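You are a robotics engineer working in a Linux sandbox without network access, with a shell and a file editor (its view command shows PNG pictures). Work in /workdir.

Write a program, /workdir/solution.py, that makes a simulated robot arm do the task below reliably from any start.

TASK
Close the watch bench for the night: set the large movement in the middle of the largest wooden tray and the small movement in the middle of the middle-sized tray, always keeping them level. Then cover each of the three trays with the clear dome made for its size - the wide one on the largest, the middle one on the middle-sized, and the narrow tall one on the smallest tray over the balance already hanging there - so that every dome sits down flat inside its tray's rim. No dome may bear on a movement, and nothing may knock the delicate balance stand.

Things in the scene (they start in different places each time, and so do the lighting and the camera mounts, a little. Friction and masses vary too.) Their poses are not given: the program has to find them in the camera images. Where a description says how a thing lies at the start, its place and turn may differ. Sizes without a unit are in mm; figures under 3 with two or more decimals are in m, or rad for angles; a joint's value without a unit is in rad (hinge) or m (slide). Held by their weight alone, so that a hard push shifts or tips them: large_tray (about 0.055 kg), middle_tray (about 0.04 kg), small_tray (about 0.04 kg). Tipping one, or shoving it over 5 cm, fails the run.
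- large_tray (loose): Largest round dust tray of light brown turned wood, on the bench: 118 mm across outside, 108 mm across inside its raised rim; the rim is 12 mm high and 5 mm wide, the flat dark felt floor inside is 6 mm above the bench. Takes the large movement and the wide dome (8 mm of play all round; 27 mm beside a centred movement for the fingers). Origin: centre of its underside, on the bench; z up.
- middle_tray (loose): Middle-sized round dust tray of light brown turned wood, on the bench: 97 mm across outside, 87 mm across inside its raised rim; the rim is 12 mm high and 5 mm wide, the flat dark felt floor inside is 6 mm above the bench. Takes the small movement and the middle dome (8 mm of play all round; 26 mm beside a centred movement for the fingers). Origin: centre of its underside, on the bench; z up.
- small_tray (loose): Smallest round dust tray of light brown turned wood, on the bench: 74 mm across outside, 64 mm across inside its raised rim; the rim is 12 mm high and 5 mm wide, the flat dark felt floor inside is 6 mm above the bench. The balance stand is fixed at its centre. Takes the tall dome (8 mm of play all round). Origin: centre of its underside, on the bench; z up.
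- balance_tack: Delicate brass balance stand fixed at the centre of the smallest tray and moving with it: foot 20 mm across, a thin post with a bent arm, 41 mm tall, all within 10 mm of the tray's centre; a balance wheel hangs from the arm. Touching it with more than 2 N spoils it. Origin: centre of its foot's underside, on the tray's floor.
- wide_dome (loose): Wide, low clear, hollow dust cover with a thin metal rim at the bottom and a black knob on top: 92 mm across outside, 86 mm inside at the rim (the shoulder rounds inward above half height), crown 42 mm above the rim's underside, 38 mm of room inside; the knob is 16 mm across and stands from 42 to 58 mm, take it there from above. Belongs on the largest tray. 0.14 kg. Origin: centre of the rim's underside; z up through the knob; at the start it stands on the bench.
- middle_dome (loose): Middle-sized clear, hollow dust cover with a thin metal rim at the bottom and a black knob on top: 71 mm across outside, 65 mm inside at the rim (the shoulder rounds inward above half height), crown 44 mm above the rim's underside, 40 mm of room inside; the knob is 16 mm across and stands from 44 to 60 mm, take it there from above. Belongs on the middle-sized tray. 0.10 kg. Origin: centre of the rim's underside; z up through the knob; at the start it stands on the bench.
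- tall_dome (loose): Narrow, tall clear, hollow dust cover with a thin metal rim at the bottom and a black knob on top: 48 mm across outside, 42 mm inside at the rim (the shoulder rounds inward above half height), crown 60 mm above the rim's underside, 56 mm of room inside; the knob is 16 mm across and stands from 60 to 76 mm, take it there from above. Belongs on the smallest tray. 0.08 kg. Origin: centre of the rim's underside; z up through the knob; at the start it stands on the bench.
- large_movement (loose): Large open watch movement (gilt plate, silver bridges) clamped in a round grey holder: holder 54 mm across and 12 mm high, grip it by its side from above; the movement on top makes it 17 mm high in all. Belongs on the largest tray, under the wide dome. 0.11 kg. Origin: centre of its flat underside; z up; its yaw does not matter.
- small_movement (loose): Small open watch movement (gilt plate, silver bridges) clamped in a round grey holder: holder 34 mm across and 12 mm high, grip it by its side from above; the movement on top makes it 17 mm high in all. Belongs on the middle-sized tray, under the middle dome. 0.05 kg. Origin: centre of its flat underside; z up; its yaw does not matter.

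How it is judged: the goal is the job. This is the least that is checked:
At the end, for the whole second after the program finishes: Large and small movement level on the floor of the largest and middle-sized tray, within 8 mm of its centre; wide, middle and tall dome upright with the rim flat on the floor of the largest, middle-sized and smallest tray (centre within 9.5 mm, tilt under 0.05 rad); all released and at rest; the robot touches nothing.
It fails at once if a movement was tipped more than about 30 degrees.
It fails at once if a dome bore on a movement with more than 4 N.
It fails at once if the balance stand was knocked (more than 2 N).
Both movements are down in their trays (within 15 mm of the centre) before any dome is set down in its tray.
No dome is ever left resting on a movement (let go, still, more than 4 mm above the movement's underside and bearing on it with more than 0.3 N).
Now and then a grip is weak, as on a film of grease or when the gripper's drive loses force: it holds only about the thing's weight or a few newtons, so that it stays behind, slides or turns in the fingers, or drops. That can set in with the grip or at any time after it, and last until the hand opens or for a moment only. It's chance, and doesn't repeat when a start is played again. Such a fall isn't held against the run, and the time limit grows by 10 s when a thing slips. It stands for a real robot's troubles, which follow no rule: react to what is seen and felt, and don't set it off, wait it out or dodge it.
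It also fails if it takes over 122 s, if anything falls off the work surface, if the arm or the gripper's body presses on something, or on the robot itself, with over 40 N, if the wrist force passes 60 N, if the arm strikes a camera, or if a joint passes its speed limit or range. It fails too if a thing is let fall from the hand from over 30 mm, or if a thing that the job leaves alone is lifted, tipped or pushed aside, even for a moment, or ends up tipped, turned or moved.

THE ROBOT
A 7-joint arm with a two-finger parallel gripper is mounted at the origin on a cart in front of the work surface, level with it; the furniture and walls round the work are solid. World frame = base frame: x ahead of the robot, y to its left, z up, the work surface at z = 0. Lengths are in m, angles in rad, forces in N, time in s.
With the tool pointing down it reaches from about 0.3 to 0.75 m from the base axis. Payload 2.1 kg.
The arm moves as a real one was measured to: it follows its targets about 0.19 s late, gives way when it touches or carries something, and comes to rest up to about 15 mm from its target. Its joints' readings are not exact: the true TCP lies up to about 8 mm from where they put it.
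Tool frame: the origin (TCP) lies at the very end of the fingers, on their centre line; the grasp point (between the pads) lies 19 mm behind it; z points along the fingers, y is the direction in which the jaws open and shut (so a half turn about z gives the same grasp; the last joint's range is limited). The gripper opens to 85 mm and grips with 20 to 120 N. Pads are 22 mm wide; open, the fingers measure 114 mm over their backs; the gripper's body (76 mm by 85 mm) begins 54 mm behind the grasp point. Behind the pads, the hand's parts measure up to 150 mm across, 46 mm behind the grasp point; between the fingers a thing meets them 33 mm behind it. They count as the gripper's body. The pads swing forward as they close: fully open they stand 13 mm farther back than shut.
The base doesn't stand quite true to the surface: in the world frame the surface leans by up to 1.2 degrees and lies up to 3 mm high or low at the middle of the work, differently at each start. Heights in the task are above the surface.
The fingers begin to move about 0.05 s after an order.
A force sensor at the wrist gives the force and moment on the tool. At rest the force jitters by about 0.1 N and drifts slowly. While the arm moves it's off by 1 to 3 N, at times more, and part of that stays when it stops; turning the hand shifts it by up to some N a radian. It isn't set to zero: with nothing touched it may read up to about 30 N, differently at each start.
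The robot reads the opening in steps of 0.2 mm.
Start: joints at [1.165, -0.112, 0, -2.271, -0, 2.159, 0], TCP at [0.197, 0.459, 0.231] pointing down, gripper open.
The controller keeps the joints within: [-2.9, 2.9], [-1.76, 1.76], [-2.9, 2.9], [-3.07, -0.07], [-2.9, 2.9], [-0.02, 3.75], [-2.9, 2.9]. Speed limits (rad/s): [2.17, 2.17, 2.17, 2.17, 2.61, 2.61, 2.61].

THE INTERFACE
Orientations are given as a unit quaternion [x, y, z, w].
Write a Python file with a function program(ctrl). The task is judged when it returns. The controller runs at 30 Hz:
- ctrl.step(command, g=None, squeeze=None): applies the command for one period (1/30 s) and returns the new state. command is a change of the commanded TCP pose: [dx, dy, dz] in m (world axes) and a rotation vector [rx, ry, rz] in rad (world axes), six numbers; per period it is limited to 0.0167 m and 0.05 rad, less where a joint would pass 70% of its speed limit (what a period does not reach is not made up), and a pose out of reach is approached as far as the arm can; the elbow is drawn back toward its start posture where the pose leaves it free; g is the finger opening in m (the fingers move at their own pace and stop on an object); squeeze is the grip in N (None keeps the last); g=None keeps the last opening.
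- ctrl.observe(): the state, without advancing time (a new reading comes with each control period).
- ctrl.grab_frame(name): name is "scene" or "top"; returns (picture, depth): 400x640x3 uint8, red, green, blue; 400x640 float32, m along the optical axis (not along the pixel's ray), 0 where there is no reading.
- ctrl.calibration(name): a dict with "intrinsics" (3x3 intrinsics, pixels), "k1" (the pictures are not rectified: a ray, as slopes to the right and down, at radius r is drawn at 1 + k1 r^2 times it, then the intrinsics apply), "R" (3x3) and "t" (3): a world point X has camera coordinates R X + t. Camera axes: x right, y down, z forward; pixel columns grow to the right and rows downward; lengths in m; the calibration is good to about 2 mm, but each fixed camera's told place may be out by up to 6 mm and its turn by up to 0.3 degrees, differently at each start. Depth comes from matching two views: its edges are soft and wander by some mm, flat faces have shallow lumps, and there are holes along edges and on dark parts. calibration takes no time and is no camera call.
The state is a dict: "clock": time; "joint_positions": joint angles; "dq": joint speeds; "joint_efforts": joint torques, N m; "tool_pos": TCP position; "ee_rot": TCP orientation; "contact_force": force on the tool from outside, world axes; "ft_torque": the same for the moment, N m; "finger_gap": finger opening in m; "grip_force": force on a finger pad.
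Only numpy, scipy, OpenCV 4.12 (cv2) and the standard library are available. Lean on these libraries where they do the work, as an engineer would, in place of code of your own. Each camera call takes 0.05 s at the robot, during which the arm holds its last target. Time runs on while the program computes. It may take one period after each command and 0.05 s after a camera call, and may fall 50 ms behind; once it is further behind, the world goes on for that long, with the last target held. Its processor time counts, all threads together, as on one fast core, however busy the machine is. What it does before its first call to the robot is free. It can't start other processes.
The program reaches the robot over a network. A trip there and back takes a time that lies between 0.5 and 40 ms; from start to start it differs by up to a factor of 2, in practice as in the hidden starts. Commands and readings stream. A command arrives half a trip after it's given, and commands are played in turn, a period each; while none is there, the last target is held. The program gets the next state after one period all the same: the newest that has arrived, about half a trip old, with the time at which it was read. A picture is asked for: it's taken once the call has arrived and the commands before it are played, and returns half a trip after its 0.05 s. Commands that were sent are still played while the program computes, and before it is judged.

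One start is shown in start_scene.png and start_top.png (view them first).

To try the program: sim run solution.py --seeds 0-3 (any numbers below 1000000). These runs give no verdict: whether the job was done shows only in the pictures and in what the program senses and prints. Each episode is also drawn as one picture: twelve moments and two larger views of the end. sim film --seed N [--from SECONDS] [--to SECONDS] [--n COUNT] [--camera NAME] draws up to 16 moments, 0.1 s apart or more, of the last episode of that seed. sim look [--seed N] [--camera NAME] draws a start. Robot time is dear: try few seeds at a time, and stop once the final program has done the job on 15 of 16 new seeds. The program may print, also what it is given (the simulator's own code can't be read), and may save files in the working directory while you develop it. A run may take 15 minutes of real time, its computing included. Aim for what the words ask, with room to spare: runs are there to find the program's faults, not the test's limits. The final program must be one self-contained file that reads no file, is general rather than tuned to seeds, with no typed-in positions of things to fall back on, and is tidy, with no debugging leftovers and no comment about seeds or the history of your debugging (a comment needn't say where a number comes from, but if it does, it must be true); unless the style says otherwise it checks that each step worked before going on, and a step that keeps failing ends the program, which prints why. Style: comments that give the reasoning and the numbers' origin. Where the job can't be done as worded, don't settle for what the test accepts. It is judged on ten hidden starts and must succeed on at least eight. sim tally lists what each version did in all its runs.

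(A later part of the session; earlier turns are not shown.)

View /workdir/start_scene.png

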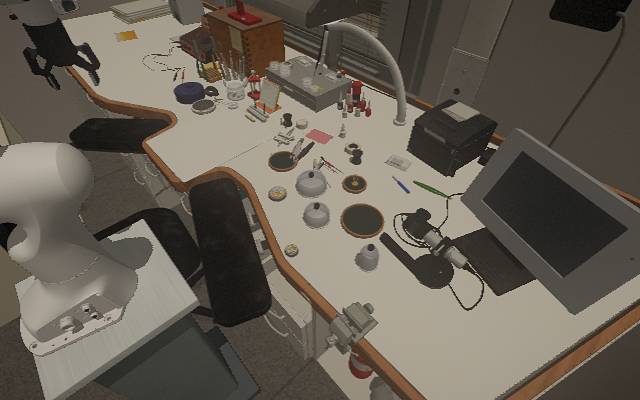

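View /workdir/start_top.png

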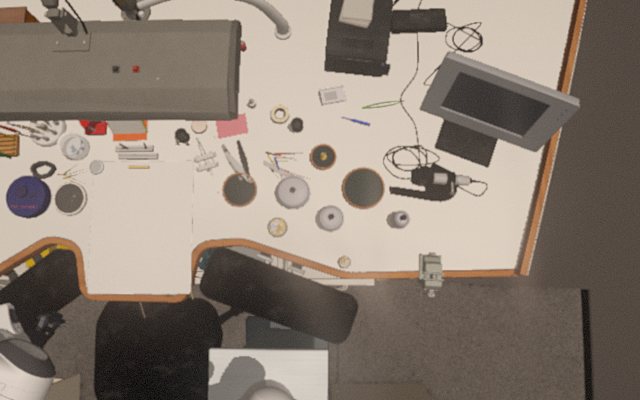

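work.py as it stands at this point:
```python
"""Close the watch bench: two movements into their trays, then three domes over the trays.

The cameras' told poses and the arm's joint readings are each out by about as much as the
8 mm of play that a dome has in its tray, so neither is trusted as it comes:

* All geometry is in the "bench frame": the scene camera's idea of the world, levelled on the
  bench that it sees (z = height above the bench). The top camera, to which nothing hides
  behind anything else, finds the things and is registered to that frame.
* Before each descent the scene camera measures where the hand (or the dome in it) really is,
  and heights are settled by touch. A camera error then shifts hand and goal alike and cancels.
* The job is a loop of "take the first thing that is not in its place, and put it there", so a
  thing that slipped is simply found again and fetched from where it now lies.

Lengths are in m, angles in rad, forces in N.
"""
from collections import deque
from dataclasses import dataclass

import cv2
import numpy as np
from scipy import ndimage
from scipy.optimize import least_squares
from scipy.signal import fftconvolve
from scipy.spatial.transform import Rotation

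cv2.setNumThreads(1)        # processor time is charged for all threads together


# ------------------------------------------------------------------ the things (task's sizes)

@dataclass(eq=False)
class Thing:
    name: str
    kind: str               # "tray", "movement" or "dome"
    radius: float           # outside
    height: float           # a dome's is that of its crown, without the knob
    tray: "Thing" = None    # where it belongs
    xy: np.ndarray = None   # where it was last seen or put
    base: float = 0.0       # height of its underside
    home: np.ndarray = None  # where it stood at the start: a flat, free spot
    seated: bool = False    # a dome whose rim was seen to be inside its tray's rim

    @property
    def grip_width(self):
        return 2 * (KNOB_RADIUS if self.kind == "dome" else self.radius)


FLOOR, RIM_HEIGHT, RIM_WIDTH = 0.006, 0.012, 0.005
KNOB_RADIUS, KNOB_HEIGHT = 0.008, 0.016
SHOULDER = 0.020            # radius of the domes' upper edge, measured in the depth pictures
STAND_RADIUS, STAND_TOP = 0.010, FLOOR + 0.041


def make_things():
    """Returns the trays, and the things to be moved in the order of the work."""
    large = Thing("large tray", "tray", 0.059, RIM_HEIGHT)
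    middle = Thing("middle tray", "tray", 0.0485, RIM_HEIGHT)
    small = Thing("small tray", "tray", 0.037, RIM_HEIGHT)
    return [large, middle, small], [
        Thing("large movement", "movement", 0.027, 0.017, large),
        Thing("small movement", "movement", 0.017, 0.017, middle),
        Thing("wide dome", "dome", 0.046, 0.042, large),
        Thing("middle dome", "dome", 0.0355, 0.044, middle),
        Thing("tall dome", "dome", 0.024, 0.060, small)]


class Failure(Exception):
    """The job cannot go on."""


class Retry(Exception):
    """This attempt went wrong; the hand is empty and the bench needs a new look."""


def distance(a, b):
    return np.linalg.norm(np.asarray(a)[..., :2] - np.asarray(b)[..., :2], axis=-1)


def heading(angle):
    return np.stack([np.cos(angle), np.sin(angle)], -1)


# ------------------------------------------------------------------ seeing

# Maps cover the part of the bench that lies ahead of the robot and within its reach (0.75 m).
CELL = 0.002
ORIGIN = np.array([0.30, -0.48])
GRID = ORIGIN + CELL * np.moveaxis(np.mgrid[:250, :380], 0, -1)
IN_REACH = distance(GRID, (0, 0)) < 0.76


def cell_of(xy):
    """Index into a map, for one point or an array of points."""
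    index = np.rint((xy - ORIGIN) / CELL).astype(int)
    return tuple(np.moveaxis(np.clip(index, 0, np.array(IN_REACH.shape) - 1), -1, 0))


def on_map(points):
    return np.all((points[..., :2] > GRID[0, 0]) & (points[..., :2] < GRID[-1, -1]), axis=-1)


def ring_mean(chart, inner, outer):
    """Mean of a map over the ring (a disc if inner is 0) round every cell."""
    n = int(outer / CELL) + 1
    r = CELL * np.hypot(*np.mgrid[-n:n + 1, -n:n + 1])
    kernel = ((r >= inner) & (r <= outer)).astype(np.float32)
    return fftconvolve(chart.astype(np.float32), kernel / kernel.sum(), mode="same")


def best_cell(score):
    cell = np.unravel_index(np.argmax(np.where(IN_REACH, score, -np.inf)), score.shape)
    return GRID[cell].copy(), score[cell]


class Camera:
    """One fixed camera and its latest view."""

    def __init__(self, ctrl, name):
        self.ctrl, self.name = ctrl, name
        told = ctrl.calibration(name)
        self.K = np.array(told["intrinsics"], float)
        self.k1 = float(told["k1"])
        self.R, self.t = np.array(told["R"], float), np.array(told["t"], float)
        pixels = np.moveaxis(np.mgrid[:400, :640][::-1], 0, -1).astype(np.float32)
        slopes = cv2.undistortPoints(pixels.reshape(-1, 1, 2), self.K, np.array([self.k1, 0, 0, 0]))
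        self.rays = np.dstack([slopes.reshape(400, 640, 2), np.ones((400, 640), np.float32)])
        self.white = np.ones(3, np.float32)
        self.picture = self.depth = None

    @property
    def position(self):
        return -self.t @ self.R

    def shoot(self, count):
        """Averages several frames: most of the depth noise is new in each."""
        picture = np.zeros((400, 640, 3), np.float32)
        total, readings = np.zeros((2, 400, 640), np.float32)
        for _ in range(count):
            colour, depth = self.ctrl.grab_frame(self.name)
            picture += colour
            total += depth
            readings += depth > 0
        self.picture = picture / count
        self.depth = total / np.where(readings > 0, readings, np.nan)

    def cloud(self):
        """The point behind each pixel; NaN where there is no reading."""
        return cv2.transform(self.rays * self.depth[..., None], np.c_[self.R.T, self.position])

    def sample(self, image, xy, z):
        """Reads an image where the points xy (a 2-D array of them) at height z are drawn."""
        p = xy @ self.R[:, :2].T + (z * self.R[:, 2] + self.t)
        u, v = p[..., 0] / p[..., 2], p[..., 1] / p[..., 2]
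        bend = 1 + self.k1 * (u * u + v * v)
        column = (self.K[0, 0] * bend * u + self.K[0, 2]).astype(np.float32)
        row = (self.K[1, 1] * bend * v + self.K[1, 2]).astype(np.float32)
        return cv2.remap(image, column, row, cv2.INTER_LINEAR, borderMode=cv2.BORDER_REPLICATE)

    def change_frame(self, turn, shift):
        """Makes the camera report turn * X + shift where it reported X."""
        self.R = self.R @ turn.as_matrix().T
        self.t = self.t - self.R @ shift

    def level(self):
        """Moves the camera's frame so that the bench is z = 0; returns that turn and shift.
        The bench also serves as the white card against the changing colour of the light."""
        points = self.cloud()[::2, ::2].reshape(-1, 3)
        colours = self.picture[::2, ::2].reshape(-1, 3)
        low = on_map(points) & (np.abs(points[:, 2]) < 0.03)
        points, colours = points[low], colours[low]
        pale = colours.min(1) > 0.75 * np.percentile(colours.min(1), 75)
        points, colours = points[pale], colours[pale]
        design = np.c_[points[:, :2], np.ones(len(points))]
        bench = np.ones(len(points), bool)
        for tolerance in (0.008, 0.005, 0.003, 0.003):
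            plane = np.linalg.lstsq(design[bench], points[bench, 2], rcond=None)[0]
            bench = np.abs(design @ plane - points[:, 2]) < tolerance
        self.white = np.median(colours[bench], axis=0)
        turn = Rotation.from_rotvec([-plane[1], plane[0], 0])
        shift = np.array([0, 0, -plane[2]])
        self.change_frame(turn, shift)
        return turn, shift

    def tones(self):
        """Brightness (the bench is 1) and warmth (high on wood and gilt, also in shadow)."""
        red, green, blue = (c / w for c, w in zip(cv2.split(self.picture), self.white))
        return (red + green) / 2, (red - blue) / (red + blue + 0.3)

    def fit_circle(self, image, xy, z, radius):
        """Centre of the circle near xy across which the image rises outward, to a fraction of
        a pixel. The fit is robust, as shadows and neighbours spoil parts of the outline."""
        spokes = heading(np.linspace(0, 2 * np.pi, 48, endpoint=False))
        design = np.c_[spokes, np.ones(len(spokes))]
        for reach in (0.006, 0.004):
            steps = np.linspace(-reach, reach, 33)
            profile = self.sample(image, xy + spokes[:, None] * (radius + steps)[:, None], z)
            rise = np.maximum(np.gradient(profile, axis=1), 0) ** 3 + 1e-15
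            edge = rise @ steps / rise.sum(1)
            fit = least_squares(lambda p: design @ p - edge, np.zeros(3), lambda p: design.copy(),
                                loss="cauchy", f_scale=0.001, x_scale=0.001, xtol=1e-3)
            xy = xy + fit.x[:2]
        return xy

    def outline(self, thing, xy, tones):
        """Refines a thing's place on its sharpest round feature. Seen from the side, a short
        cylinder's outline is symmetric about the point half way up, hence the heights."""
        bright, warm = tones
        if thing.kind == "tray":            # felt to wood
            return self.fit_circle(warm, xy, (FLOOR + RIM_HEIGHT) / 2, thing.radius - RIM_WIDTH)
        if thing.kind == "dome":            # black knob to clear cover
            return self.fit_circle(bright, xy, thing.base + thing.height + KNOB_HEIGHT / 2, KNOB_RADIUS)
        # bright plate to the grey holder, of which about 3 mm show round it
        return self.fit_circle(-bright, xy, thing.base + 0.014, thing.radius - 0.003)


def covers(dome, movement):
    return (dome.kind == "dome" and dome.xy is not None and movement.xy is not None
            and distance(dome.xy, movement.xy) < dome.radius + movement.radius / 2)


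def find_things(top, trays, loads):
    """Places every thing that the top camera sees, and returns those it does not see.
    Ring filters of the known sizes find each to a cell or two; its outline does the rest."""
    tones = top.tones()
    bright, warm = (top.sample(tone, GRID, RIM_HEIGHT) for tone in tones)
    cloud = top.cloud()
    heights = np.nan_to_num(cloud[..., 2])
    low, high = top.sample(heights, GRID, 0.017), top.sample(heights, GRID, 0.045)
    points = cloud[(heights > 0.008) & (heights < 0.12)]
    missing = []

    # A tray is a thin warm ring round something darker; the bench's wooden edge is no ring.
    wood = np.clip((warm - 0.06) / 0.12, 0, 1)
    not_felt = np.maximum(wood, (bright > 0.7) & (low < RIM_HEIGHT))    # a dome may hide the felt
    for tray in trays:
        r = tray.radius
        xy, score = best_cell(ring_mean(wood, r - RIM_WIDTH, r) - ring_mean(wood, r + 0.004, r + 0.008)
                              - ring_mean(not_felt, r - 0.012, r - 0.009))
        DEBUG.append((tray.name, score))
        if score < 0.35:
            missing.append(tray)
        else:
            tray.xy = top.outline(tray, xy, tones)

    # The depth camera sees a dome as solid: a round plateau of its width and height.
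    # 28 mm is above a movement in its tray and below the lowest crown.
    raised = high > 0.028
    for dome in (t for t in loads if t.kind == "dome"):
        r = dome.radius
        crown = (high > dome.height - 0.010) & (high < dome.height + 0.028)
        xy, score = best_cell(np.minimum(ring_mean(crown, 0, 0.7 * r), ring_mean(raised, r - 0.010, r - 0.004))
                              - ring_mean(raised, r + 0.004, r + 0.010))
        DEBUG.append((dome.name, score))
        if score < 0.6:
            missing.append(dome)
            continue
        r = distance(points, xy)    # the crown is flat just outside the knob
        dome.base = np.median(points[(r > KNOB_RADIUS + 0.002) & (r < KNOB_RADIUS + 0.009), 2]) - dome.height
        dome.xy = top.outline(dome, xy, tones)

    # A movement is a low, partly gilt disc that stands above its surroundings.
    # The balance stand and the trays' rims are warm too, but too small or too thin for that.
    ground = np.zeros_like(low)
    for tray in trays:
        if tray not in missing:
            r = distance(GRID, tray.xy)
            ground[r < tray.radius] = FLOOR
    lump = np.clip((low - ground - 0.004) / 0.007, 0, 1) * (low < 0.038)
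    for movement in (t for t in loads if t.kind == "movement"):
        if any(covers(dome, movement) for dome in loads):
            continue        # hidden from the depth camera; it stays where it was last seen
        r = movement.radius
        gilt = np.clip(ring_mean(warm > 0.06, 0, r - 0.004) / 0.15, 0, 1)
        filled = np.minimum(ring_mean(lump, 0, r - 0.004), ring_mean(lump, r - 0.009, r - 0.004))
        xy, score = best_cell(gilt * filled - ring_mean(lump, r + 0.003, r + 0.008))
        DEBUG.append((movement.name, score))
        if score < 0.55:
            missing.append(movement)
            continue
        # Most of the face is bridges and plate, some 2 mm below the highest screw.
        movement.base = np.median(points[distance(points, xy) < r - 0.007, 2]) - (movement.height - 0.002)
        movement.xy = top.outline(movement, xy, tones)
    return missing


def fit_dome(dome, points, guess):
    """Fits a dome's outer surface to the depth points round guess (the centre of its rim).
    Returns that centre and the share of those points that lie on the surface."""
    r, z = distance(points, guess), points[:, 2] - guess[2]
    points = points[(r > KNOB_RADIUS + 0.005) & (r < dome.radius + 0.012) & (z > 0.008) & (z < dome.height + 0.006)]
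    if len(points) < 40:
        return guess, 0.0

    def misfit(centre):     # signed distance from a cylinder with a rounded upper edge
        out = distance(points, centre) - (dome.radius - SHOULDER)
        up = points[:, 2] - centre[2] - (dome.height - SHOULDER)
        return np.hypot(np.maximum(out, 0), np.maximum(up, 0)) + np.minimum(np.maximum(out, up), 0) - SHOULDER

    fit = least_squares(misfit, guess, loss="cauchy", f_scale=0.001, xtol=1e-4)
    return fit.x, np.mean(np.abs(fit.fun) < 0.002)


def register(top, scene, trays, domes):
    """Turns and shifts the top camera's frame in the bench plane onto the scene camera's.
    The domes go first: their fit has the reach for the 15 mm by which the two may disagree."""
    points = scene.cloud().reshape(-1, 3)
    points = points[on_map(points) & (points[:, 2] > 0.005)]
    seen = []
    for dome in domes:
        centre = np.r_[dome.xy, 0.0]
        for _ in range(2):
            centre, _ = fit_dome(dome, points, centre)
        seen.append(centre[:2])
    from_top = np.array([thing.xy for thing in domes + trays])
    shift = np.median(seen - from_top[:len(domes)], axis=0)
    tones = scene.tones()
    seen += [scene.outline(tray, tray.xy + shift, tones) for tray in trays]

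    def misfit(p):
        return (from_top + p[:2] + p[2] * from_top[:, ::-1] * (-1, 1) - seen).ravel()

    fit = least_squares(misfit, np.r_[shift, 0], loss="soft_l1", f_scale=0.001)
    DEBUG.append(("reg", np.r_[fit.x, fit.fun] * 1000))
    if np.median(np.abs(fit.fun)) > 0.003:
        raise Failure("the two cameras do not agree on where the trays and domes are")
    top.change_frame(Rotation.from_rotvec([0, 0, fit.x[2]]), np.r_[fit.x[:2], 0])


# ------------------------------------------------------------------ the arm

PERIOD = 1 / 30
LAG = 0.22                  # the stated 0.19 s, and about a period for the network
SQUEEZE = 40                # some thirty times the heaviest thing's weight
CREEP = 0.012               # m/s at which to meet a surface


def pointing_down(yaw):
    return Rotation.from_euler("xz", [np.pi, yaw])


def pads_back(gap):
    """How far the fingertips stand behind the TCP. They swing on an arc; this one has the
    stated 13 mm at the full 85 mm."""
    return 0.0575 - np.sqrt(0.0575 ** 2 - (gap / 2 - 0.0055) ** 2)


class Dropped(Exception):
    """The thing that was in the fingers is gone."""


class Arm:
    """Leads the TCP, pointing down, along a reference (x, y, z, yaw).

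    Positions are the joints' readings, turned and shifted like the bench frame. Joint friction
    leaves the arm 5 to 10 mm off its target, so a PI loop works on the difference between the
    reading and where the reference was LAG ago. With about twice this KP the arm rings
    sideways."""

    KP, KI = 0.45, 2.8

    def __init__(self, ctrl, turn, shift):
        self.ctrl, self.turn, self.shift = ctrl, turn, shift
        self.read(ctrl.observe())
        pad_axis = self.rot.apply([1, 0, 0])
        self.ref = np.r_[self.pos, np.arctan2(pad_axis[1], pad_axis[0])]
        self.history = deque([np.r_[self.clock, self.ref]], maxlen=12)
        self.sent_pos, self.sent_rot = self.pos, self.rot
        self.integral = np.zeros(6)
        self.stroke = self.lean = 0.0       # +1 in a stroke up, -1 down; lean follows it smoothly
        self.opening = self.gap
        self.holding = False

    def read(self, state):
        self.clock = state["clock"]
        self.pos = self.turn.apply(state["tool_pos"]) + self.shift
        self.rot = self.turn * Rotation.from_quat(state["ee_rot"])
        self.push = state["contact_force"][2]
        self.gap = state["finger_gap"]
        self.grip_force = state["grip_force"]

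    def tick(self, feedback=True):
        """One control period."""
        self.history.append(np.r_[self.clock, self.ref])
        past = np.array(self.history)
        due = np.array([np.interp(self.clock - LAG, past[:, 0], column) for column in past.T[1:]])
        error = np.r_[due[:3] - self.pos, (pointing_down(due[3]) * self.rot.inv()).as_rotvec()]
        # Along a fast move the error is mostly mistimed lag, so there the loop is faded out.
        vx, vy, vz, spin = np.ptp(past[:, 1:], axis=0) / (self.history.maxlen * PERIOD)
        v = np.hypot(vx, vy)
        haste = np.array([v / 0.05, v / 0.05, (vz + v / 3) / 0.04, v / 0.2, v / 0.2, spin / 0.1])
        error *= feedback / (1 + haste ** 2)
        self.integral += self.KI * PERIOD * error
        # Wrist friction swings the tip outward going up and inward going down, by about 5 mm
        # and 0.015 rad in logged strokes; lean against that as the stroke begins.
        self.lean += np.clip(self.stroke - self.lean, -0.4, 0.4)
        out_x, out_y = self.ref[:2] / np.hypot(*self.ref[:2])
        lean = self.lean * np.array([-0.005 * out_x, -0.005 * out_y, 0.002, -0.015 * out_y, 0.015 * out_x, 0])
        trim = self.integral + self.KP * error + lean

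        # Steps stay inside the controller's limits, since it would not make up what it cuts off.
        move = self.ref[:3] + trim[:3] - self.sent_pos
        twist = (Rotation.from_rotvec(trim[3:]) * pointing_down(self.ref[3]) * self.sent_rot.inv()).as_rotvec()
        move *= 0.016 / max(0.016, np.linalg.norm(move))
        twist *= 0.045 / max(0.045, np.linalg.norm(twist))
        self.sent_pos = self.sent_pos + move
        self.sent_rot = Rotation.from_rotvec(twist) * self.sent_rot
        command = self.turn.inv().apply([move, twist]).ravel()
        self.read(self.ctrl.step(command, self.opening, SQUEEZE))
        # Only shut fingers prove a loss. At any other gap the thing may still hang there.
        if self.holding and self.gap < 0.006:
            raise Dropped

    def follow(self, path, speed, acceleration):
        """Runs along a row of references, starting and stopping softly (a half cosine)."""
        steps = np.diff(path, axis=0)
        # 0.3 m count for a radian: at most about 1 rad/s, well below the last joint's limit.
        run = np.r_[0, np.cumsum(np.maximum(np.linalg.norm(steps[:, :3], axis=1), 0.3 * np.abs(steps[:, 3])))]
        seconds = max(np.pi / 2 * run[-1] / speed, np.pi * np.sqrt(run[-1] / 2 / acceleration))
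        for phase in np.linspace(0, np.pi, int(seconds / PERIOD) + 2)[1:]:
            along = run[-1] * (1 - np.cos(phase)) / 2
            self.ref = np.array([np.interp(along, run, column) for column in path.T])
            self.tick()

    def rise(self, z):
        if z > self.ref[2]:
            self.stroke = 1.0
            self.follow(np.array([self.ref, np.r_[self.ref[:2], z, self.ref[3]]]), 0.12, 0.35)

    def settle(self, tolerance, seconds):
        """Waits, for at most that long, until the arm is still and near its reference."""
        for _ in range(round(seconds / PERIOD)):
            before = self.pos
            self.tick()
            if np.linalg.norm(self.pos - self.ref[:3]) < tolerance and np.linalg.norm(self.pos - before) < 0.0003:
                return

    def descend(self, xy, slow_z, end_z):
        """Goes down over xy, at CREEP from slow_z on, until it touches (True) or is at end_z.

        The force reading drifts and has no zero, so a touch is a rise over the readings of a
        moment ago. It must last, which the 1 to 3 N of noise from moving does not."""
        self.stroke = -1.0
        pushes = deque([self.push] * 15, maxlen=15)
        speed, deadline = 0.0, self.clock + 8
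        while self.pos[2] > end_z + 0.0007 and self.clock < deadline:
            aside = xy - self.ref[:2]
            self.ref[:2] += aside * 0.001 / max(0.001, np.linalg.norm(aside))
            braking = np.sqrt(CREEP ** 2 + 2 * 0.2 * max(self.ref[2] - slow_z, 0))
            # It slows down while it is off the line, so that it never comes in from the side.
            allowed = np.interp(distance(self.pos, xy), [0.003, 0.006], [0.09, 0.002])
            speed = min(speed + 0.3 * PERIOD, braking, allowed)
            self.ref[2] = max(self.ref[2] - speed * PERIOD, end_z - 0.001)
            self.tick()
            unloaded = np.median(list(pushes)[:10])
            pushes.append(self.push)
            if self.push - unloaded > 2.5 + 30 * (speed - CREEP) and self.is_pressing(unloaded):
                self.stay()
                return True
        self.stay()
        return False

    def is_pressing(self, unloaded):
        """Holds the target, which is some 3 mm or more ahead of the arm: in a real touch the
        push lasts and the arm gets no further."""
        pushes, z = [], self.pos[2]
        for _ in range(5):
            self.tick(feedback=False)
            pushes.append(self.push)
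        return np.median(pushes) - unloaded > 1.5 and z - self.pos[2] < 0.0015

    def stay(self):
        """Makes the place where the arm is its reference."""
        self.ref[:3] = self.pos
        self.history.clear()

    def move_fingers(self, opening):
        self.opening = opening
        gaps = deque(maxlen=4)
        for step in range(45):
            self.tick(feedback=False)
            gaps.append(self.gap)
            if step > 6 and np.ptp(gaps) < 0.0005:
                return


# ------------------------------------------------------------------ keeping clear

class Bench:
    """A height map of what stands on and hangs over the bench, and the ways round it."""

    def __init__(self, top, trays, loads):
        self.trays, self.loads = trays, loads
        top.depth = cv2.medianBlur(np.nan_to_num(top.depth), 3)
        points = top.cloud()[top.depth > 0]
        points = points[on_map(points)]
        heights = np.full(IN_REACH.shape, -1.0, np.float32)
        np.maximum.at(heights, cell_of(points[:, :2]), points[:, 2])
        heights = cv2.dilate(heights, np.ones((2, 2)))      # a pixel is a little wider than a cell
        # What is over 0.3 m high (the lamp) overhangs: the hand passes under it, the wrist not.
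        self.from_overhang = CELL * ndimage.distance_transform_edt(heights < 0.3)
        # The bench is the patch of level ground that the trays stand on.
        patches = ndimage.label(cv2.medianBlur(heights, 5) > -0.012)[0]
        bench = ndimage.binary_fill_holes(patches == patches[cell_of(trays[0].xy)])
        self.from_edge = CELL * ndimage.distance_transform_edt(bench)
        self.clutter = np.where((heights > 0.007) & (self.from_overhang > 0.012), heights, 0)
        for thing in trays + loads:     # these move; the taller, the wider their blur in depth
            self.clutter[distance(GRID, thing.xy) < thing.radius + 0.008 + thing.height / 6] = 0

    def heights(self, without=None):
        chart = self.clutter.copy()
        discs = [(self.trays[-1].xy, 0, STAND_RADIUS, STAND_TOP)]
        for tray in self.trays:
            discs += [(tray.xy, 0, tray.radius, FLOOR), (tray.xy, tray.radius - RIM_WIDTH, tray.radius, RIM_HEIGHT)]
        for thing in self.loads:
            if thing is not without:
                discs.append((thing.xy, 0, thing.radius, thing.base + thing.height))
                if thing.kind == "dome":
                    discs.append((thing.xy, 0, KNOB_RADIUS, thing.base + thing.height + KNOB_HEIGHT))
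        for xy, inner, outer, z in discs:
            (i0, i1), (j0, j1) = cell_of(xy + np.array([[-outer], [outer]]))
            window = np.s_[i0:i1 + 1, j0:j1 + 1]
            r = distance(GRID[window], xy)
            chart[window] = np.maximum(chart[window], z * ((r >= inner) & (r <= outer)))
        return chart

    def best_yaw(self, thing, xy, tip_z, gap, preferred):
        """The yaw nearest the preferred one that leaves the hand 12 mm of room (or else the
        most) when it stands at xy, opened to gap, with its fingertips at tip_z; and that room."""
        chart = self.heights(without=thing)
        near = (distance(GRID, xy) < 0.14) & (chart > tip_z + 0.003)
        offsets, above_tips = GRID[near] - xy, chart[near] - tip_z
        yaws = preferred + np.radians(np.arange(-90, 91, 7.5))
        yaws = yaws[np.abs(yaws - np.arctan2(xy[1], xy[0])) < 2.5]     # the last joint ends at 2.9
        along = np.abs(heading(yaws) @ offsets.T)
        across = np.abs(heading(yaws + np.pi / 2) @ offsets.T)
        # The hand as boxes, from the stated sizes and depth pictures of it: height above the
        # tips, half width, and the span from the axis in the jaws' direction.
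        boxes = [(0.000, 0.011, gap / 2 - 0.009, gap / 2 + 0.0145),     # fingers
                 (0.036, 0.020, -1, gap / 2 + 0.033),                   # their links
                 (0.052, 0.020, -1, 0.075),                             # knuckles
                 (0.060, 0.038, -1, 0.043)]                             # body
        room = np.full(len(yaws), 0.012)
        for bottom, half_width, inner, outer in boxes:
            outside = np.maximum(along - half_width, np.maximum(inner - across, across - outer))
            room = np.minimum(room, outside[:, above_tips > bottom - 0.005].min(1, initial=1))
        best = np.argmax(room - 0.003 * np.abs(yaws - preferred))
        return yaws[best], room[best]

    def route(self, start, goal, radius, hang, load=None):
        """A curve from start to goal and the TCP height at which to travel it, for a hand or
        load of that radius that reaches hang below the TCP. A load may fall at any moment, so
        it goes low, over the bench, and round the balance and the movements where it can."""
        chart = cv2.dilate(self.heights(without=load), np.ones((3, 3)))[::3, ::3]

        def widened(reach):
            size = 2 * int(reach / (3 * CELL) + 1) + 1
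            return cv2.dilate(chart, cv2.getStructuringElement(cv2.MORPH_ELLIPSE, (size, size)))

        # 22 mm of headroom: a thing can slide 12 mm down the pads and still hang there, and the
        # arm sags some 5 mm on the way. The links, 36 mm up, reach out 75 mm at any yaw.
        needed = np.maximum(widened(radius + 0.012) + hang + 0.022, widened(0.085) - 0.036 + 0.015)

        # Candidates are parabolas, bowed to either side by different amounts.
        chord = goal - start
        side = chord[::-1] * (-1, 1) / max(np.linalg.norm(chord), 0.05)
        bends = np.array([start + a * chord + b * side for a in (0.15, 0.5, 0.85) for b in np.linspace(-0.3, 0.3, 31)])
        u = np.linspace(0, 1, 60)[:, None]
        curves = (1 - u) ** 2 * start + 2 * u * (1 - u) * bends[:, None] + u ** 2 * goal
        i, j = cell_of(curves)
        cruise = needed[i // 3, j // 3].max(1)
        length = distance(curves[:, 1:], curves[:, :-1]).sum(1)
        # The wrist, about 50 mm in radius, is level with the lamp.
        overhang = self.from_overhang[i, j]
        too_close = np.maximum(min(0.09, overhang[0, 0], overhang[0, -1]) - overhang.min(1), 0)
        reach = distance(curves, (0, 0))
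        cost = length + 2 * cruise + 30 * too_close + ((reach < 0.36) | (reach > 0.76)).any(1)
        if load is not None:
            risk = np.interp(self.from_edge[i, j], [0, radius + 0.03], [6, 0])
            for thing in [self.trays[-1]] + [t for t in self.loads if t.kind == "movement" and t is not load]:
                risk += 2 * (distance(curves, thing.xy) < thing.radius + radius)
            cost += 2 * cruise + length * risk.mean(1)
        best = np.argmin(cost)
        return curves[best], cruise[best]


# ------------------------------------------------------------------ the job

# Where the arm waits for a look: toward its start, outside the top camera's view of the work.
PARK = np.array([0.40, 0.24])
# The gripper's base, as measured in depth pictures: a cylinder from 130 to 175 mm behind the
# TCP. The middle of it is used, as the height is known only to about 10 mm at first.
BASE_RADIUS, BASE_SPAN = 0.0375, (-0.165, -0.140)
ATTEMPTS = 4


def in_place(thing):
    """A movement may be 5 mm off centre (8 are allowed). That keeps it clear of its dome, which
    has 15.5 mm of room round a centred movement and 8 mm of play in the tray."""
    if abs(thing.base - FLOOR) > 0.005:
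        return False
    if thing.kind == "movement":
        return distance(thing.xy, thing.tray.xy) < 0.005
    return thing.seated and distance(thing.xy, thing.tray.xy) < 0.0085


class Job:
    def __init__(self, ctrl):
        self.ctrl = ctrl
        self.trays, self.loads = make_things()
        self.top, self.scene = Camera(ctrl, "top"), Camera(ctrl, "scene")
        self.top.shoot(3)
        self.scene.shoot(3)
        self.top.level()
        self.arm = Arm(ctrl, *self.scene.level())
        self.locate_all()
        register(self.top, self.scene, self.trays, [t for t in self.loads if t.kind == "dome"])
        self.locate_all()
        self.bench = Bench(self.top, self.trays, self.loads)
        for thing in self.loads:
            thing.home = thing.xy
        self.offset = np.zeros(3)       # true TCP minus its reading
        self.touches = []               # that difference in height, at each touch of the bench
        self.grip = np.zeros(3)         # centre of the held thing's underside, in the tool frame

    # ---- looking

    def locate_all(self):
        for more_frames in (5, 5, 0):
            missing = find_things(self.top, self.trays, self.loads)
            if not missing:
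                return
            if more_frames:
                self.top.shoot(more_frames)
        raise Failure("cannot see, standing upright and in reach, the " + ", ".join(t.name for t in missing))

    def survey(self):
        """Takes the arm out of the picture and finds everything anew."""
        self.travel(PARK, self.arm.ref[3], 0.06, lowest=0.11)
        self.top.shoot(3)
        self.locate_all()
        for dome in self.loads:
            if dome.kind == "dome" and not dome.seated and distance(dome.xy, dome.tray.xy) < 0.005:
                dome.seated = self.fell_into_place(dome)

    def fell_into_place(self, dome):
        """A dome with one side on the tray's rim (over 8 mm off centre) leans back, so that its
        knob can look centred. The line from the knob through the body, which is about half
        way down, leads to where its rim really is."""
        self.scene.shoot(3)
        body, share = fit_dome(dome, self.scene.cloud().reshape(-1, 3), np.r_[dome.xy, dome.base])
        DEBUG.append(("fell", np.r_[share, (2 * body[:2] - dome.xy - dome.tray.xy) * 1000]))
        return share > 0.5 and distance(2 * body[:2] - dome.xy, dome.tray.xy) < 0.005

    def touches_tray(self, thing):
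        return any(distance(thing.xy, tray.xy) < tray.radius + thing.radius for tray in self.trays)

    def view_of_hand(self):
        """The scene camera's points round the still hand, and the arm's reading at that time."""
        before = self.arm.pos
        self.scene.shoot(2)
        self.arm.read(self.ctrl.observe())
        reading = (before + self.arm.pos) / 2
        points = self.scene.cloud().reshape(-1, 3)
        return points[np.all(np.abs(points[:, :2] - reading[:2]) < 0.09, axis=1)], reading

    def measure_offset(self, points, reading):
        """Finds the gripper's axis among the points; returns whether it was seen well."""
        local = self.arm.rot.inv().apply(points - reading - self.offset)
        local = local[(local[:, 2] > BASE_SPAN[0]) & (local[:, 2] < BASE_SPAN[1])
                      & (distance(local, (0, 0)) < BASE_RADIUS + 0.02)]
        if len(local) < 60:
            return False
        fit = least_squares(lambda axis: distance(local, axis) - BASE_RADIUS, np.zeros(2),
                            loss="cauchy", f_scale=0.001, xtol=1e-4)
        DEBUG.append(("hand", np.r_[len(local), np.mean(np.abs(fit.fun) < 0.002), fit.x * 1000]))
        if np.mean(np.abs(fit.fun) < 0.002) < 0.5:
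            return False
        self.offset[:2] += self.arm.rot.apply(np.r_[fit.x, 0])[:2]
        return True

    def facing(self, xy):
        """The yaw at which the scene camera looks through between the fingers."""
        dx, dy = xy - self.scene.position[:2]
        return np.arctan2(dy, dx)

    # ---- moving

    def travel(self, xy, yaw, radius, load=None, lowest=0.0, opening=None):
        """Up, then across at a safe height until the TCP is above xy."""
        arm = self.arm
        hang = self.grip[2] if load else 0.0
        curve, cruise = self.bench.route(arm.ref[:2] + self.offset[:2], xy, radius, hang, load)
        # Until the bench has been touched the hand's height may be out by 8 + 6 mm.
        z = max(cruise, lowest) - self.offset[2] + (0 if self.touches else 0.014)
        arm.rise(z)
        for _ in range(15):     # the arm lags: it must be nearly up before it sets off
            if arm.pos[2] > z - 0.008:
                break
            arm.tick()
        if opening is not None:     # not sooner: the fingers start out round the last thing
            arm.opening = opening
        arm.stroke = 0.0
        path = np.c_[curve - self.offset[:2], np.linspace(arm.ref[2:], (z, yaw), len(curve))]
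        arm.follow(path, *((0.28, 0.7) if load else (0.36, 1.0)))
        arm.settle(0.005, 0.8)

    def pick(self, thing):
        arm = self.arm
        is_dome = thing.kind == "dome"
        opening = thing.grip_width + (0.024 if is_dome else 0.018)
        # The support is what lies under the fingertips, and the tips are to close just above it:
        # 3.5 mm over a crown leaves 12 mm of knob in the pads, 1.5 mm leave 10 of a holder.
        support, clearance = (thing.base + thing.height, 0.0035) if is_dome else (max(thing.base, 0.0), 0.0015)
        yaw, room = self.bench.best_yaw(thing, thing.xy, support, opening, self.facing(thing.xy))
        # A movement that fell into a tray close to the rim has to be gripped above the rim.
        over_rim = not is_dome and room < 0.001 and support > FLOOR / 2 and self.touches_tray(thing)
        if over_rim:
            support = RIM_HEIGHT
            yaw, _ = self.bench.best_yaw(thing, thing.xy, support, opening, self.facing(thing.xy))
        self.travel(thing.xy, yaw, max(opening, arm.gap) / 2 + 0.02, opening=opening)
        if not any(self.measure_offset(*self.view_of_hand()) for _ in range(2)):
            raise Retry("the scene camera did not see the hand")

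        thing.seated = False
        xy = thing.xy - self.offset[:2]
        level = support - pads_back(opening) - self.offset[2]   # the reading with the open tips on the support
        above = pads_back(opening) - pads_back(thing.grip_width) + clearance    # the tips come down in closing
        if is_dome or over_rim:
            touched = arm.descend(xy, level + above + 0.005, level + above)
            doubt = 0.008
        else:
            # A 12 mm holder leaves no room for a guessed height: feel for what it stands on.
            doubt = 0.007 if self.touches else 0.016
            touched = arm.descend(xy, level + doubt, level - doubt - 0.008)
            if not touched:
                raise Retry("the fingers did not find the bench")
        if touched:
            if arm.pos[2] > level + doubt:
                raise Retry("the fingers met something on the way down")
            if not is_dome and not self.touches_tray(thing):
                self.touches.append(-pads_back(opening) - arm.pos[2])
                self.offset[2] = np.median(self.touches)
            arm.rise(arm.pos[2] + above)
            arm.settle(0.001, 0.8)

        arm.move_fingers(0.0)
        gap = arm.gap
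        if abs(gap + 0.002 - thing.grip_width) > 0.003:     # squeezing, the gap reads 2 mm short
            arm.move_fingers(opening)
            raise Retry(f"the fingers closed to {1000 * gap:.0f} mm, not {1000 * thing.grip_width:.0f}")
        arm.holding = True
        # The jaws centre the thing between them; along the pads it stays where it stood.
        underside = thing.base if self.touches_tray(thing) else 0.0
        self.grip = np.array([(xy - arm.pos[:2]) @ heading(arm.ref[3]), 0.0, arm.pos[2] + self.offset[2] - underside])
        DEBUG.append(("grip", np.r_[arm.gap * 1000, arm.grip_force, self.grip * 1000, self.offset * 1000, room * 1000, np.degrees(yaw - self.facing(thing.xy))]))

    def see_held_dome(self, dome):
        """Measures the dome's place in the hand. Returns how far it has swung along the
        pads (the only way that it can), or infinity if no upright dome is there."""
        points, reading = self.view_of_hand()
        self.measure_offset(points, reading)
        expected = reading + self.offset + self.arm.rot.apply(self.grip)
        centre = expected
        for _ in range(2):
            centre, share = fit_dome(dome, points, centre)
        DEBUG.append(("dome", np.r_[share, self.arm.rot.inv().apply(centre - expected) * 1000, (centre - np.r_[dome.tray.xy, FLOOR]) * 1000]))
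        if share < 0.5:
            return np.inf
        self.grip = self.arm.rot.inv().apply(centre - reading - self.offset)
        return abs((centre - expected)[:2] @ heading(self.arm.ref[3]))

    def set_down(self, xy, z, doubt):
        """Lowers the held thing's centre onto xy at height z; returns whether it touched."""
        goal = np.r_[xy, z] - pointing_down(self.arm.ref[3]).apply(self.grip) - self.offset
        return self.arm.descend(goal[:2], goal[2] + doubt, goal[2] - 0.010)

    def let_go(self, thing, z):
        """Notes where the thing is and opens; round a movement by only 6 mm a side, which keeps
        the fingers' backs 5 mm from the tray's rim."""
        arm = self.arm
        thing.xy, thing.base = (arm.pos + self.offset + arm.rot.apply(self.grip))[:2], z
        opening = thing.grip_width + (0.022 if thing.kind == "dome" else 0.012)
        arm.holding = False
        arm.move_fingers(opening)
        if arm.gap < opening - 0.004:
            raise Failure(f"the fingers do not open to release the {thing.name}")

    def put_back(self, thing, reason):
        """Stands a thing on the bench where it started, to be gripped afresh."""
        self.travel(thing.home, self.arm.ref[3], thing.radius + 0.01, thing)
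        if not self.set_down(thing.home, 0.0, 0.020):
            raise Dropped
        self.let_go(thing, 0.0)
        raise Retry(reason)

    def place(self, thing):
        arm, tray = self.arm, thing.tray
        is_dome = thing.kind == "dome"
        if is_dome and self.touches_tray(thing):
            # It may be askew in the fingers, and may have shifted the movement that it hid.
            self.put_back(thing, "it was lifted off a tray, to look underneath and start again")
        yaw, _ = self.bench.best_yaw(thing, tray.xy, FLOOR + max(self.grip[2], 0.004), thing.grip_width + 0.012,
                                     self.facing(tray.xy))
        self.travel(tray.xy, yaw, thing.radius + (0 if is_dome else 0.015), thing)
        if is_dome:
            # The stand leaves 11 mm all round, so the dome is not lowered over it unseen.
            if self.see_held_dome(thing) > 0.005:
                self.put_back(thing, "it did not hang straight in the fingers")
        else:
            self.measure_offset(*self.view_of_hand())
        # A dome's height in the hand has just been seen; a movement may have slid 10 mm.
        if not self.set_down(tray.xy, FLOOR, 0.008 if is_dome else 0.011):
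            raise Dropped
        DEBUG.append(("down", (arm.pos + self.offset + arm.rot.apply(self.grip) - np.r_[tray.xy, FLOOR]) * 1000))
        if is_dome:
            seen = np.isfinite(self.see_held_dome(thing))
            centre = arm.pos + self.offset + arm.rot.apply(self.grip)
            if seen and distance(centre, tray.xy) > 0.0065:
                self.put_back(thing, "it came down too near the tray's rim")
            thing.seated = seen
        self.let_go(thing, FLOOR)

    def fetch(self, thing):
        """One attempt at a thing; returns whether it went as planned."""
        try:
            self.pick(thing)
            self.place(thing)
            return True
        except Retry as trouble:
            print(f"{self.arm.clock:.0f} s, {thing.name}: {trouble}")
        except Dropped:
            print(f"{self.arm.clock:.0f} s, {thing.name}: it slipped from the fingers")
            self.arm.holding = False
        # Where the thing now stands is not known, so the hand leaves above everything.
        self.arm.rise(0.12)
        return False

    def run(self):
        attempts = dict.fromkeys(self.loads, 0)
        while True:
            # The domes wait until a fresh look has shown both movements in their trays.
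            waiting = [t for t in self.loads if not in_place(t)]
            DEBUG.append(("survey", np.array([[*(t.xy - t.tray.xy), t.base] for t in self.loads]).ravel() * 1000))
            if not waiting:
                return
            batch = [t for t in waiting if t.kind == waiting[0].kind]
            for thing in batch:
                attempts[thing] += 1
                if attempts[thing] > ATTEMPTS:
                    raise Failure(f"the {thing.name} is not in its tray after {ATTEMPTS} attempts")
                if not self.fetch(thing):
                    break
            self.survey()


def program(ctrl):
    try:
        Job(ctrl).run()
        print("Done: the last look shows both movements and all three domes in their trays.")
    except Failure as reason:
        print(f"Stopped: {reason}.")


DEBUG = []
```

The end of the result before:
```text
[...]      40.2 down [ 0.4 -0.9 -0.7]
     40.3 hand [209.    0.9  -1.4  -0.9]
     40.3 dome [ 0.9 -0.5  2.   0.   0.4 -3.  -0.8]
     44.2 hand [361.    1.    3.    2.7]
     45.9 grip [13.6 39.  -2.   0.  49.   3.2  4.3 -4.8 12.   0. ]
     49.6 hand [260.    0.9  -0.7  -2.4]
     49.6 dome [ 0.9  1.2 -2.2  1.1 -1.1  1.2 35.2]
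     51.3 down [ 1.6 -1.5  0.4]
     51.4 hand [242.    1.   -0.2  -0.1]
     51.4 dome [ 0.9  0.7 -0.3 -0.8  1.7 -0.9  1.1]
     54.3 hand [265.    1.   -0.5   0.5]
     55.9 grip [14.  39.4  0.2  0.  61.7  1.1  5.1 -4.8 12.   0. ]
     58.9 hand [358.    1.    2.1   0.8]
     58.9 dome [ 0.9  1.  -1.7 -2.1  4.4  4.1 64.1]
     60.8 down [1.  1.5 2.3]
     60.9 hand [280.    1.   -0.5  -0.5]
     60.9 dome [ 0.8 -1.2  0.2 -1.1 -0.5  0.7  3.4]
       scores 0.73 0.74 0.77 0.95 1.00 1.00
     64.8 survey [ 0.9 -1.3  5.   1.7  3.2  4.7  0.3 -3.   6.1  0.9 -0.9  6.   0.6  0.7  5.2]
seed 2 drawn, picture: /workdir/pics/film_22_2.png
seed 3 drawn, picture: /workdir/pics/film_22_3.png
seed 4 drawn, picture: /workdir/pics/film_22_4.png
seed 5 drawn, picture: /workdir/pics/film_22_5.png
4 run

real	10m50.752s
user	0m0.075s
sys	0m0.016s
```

```bash
cd /workdir; python3 - <<'E'
exec(open('ed.py').read())
rep("""        self.offset[:2] += self.arm.rot.apply(np.r_[fit.x, 0])[:2]
""","""        left = heading(self.facing(reading[:2]) + np.pi / 2)
        self.offset[:2] += self.arm.rot.apply(np.r_[fit.x, 0])[:2] + BASE_BIAS * left
""")
rep("ATTEMPTS = 4\n","""# Compared with where held things were then seen, that fit lies this far to the camera's right.
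BASE_BIAS = 0.0017
ATTEMPTS = 4
""")
between("    if abs(thing.base - FLOOR) > 0.005:","class Job","""    off_centre, off_floor = distance(thing.xy, thing.tray.xy), abs(thing.base - FLOOR)
    if thing.kind == "movement":
        return off_centre < 0.005 and off_floor < 0.005
    return thing.seated and off_centre < 0.0085 and off_floor < 0.007


""")
rep("""        underside = thing.base if self.touches_tray(thing) else 0.0
""","")
rep("""        # The support is what lies""","""        # Heights from depth are out by up to 3 mm, so a thing that seems near the bench is on it.
        underside = thing.base if self.touches_tray(thing) or thing.base > 0.005 else 0.0
        # The support is what lies""")
rep("(thing.base + thing.height, 0.0035) if is_dome else (max(thing.base, 0.0), 0.0015)","(underside + thing.height, 0.0035) if is_dome else (underside, 0.0015)")
save()
E
cat > fault.txt <<'E'

# development only: forced drops. (thing, 'near', distance to its tray) or (thing, 'lift'/'low', height of its underside)
_PLANS={'12207941':(['large movement','small movement'],[('large movement','lift',-1),('large movement','near',.062),('small movement','near',.03)]),
        '12787285':(['large movement','small movement'],[('large movement','near',.035),('small movement','near',.058)]),
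        '11683751':(['small movement','middle dome'],[('middle dome','near',.035),('middle dome','low',.03)]),
        '12667842':(['tall dome'],[('tall dome','lift',.004),('tall dome','near',.09),('tall dome','low',.05)])}
_F={'n':0,'thing':None}
_ip=in_place
def _plan(): return _PLANS['%08d'%(abs(_rec.cal['top']['t'][0])*1e8)]
def in_place(t): return t.name not in _plan()[0] or _ip(t)
_pl=Job.place
def _place(s,t): _F.update(thing=t,job=s,off=t.kind=='dome' and s.touches_tray(t)); return _pl(s,t)
Job.place=_place
_st=_Rec.step
def _step(s,cmd,g=None,sq=None):
    a=s.arm;t=_F['thing'];P=_plan()[1]
    if a.holding and P and t is not None and t.name==P[0][0] and not _F['off'] and _F['n']==0 and a.gap>.01:
        j=_F['job'];d=distance(a.pos+j.offset,t.tray.xy);h=a.pos[2]+j.offset[2]-j.grip[2];_,k,v=P[0]
        if (k=='near' and d<v) or (k=='lift' and h>v) or (k=='low' and d<.01 and h<v):
            print('%.1f FAULT'%a.clock,P.pop(0),'height %.3f'%h);_F['n']=24 if k=='lift' else 7;_F['thing']=None;_F['w']=t.grip_width
    if _F['n']>0:_F['n']-=1;g=_F['w']+.003
    return _st(s,cmd,g,sq)
_Rec.step=_step
E
cat work.py wrap.txt fault.txt > fault.py; time sim run fault.py --seeds 0-3 | grep -v " hand "
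```

```text
seed 0: ran (60.23 s, 0.47 s of it while the program computed)
  peaks (forces smoothed over 0.04 s; joint_speed as a share of its limit): {'wrist_N': 10.6, 'joint_speed': 0.36}
  printed:
    8.6 FAULT ('large movement', 'lift', -1) height 0.000
    10 s, large movement: it slipped from the fingers
    21.4 FAULT ('large movement', 'near', 0.062) height 0.084
    22 s, large movement: it slipped from the fingers
    40.0 FAULT ('small movement', 'near', 0.03) height 0.039
    41 s, small movement: it slipped from the fingers
    Done: the last look shows both movements and all three domes in their trays.
    tag 12207941 end 58.925
       scores 0.75 0.71 0.74 0.76 1.00 1.00 0.98 0.99
      0.6 reg [-6.  -2.4  1.3  0.5 -0.1  0.5  0.  -0.2 -0.9 -0.1  0.1 -0.3  0.4 -0.3  0.3]
       scores 0.75 0.71 0.74 0.75 1.00 1.00 0.98 0.99
      0.7 survey [-107.5 -222.9    0.8  -43.4   85.2    1.   -50.4 -164.3    0.2 -108.1  -34.6    0.   -35.4   89.8   -1.3]
      8.6 grip [52.2 41.9 -0.1  0.  -1.2 -4.6  0.7  3.2 12.   0. ]
       scores 0.74 0.71 0.74 0.69 0.99 1.00 0.98 0.99
     13.3 survey [-108.2 -222.5    0.7  -43.3   85.2    1.   -50.3 -164.3    0.1 -108.1  -34.8   -1.1  -35.5   89.8   -1.1]
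     19.2 grip [52.  41.9 -0.8  0.  -0.7 -4.7  0.4  3.2 12.   0. ]
       scores 0.72 0.71 0.74 0.74 1.00 1.00 0.97 0.98
     24.7 survey [ -26.1   -3.5    7.2  -43.3   85.2    0.5  -49.4 -164.6   -0.9 -108.1  -34.6   -0.1  -35.4   89.8   -1.1]
     27.7 grip [50.8 42.1 -1.9  0.   3.3 -5.3  0.6  3.2 -6.7  0. ]
     31.3 down [0.7 0.1 1. ]
     38.1 grip [31.9 39.6 -1.   0.   1.9 -4.2  1.4  3.2 12.  22.5]
       scores 0.74 0.71 0.74 0.78 1.00 1.00 0.92 0.99
     44.9 survey [   1.     2.2    4.6  -16.8  -11.     6.9  -48.7 -164.6   -0.2 -108.1  -34.7   -1.1  -35.4   89.9   -1. ]
     49.9 grip [31.4 39.6 -0.3  0.   5.1 -3.6  1.9  3.2 -4.3  0. ]
     54.0 down [ 2.  -1.1 -4.6]
       scores 0.74 0.72 0.74 0.67 0.99 1.00 0.89 0.99
     58.9 survey [   0.9    2.1    4.8    1.2   -0.5    6.4  -48.8 -164.6   -0.7 -108.3  -34.5   -0.5  -35.4   89.9   -1.2]
seed 1: ran (35.68 s, 0.36 s of it while the program computed)
  peaks (forces smoothed over 0.04 s; joint_speed as a share of its limit): {'wrist_N': 10.29, 'joint_speed': 0.43}
  printed:
    9.8 FAULT ('large movement', 'near', 0.035) height 0.042
    10 s, large movement: it slipped from the fingers
    31.2 FAULT ('small movement', 'near', 0.058) height 0.067
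    32 s, small movement: it slipped from the fingers
    Done: the last look shows both movements and all three domes in their trays.
    tag 12787285 end 34.3167
       scores 0.81 0.77 0.80 0.91 0.96 1.00 1.00 0.99
      0.5 reg [ 6.1 -7.8  1.8  0.7 -0.5 -0.  -0.7 -0.7 -0.9  0.2  0.5 -0.   0.8 -0.1  0.8]
       scores 0.83 0.74 0.80 0.91 0.94 1.00 0.99 0.99
      0.6 survey [ -93.4  101.9    1.6  -27.3 -137.3   -0.3   17.5  142.9   -1.    75.   -91.1   -1.5 -243.5 -227.9   -0.4]
      8.1 grip [52.2 41.9 -0.6  0.  -1.3 -0.5  2.8 -4.1 12.   0. ]
       scores 0.83 0.73 0.80 0.91 0.99 1.00 0.97 0.98
     14.7 survey [  -4.2  -11.     6.3  -27.3 -137.4   -0.4   17.5  143.    -1.4   75.   -91.    -1.2 -243.7 -227.8   -0.9]
     19.4 grip [51.5 42.3 -0.5  0.   3.3  1.7  4.3 -4.1 -0.7  0. ]
     22.7 down [-0.   0.   0.3]
     29.3 grip [31.9 39.6  0.7  0.   0.9 -0.9  2.5 -3.6 11.7 30. ]
       scores 0.83 0.74 0.80 0.94 0.97 1.00 0.94 0.96
     34.3 survey [   1.4    0.5    4.9   -1.1    1.     4.5   17.5  143.    -1.    74.7  -91.1   -1.5 -243.5 -228.    -1.8]
seed 2: ran (56.69 s, 0.56 s of it while the program computed)
  peaks (forces smoothed over 0.04 s; joint_speed as a share of its limit): {'wrist_N': 9.75, 'joint_speed': 0.36}
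  printed:
    24.0 FAULT ('middle dome', 'near', 0.035) height 0.043
    24 s, middle dome: it slipped from the fingers
    38 s, middle dome: it was lifted off a tray, to look underneath and start again
    50.4 FAULT ('middle dome', 'low', 0.03) height 0.029
    Done: the last look shows both movements and all three domes in their trays.
    tag 11683751 end 55.325
       scores 0.81 0.76 0.76 0.91 0.97 0.99 0.89 0.99
      0.6 reg [-7.7  2.3  3.2 -0.5 -0.4 -0.5 -0.6  0.7 -0.9  0.2  0.5  0.6  0.7 -0.4  0.5]
       scores 0.82 0.77 0.76 0.92 0.97 0.99 0.90 1.00
      0.6 survey [-197.7   93.3   -1.5 -106.3   36.5   -0.3 -119.5   27.2    1.9  -28.9 -115.9    0.6   71.6  -91.8   -2.8]
      8.1 grip [31.9 39.7 -0.9  0.   1.2 -5.5  7.5 -4.4 12.   0. ]
     12.6 down [ 1.3 -0.8 -1.7]
       scores 0.82 0.78 0.72 0.90 0.99 0.96 0.89 0.99
     17.3 survey [-197.6   93.4   -1.6    1.1    0.7    6.3 -119.3   27.3    0.8  -28.5 -116.2    0.7   71.8  -91.6   -4.2]
     22.3 grip [14.  39.1 -0.3  0.  47.1 -2.6  8.5 -4.4 12.   0. ]
       scores 0.82 0.71 0.73 0.93 1.00 0.99 0.96
     28.1 survey [-197.7   93.3   -0.8   -1.     2.4    6.3 -119.3   27.3    0.7    5.1   -3.4    7.5   71.8  -91.6   -3.3]
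     32.7 grip [13.8 39.  -2.8  0.  47.2 -4.2  9.3 -4.4 12.   0. ]
       scores 0.82 0.77 0.73 0.89 0.94 0.99 0.93 1.00
     42.3 survey [-197.6   93.3   -1.6    1.1    0.7    7.  -119.3   27.2    0.8  -26.5 -115.1    0.4   71.8  -91.6   -3.4]
     47.4 grip [14.  39.   0.   0.  46.9 -3.1  8.9 -4.4 12.   0. ]
     49.8 dome [ 0.9  0.5 -0.4 -1.2 -2.   0.4 41.7]
     50.9 down [-0.9 -0.5  7.6]
     51.1 dome [ 0.9 -0.6 -0.8  7.4 -2.  -0.6  0.2]
       scores 0.82 0.76 0.73 0.94 1.00 0.97 0.90
     55.3 survey [-197.7   93.3   -1.4    1.4    1.     7.  -119.3   27.2    0.8   -1.6   -0.8    7.3   71.7  -91.7   -2.9]
seed 3: ran (20.7 s, 0.1 s of it while the program computed)
  peaks (forces smoothed over 0.04 s; joint_speed as a share of its limit): {'wrist_N': 11.49, 'joint_speed': 0.45}
  printed:
    6.7 FAULT ('tall dome', 'lift', 0.004) height 0.005
    8 s, tall dome: it slipped from the fingers
    15.8 FAULT ('tall dome', 'near', 0.09) height 0.092
    16 s, tall dome: it slipped from the fingers
    Stopped: cannot see, standing upright and in reach, the tall dome.
    tag 12667842 end 19.3917
       scores 0.71 0.52 0.71 0.90 1.00 1.00 0.98 0.98
      0.4 reg [ 0.3  7.  -0.6  1.2  0.   0.3  0.1  0.4 -1.7 -0.5  0.8 -0.3 -0.  -1.   0.1]
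       scores 0.71 0.53 0.71 0.90 0.99 1.00 0.99 0.97
      0.5 survey [-135.7   78.9    1.1 -122.8 -173.    -0.4   18.4  206.6    0.4 -145.6 -429.7   -0.3 -158.2   26.3   -1.5]
      6.2 grip [14.  39.5 -1.4  0.  65.1 -2.1  6.4  0.  12.   0. ]
       scores 0.70 0.52 0.71 0.91 0.99 1.00 0.99 0.97
      9.8 survey [-135.7   78.9    0.6 -122.8 -173.1   -0.1   18.5  206.7   -0.  -145.5 -429.6    0.4 -162.1   29.8   -2.2]
     13.9 grip [14.  39.6 -3.2  0.  65.  -2.1  6.7  0.  12.   0. ]
seed 0 drawn, picture: /workdir/pics/film_26_0.png
seed 1 drawn, picture: /workdir/pics/film_26_1.png
seed 2 drawn, picture: /workdir/pics/film_26_2.png
seed 3 drawn, picture: /workdir/pics/film_26_3.png
4 run

real	10m8.559s
user	0m0.050s
sys	0m0.024s
```

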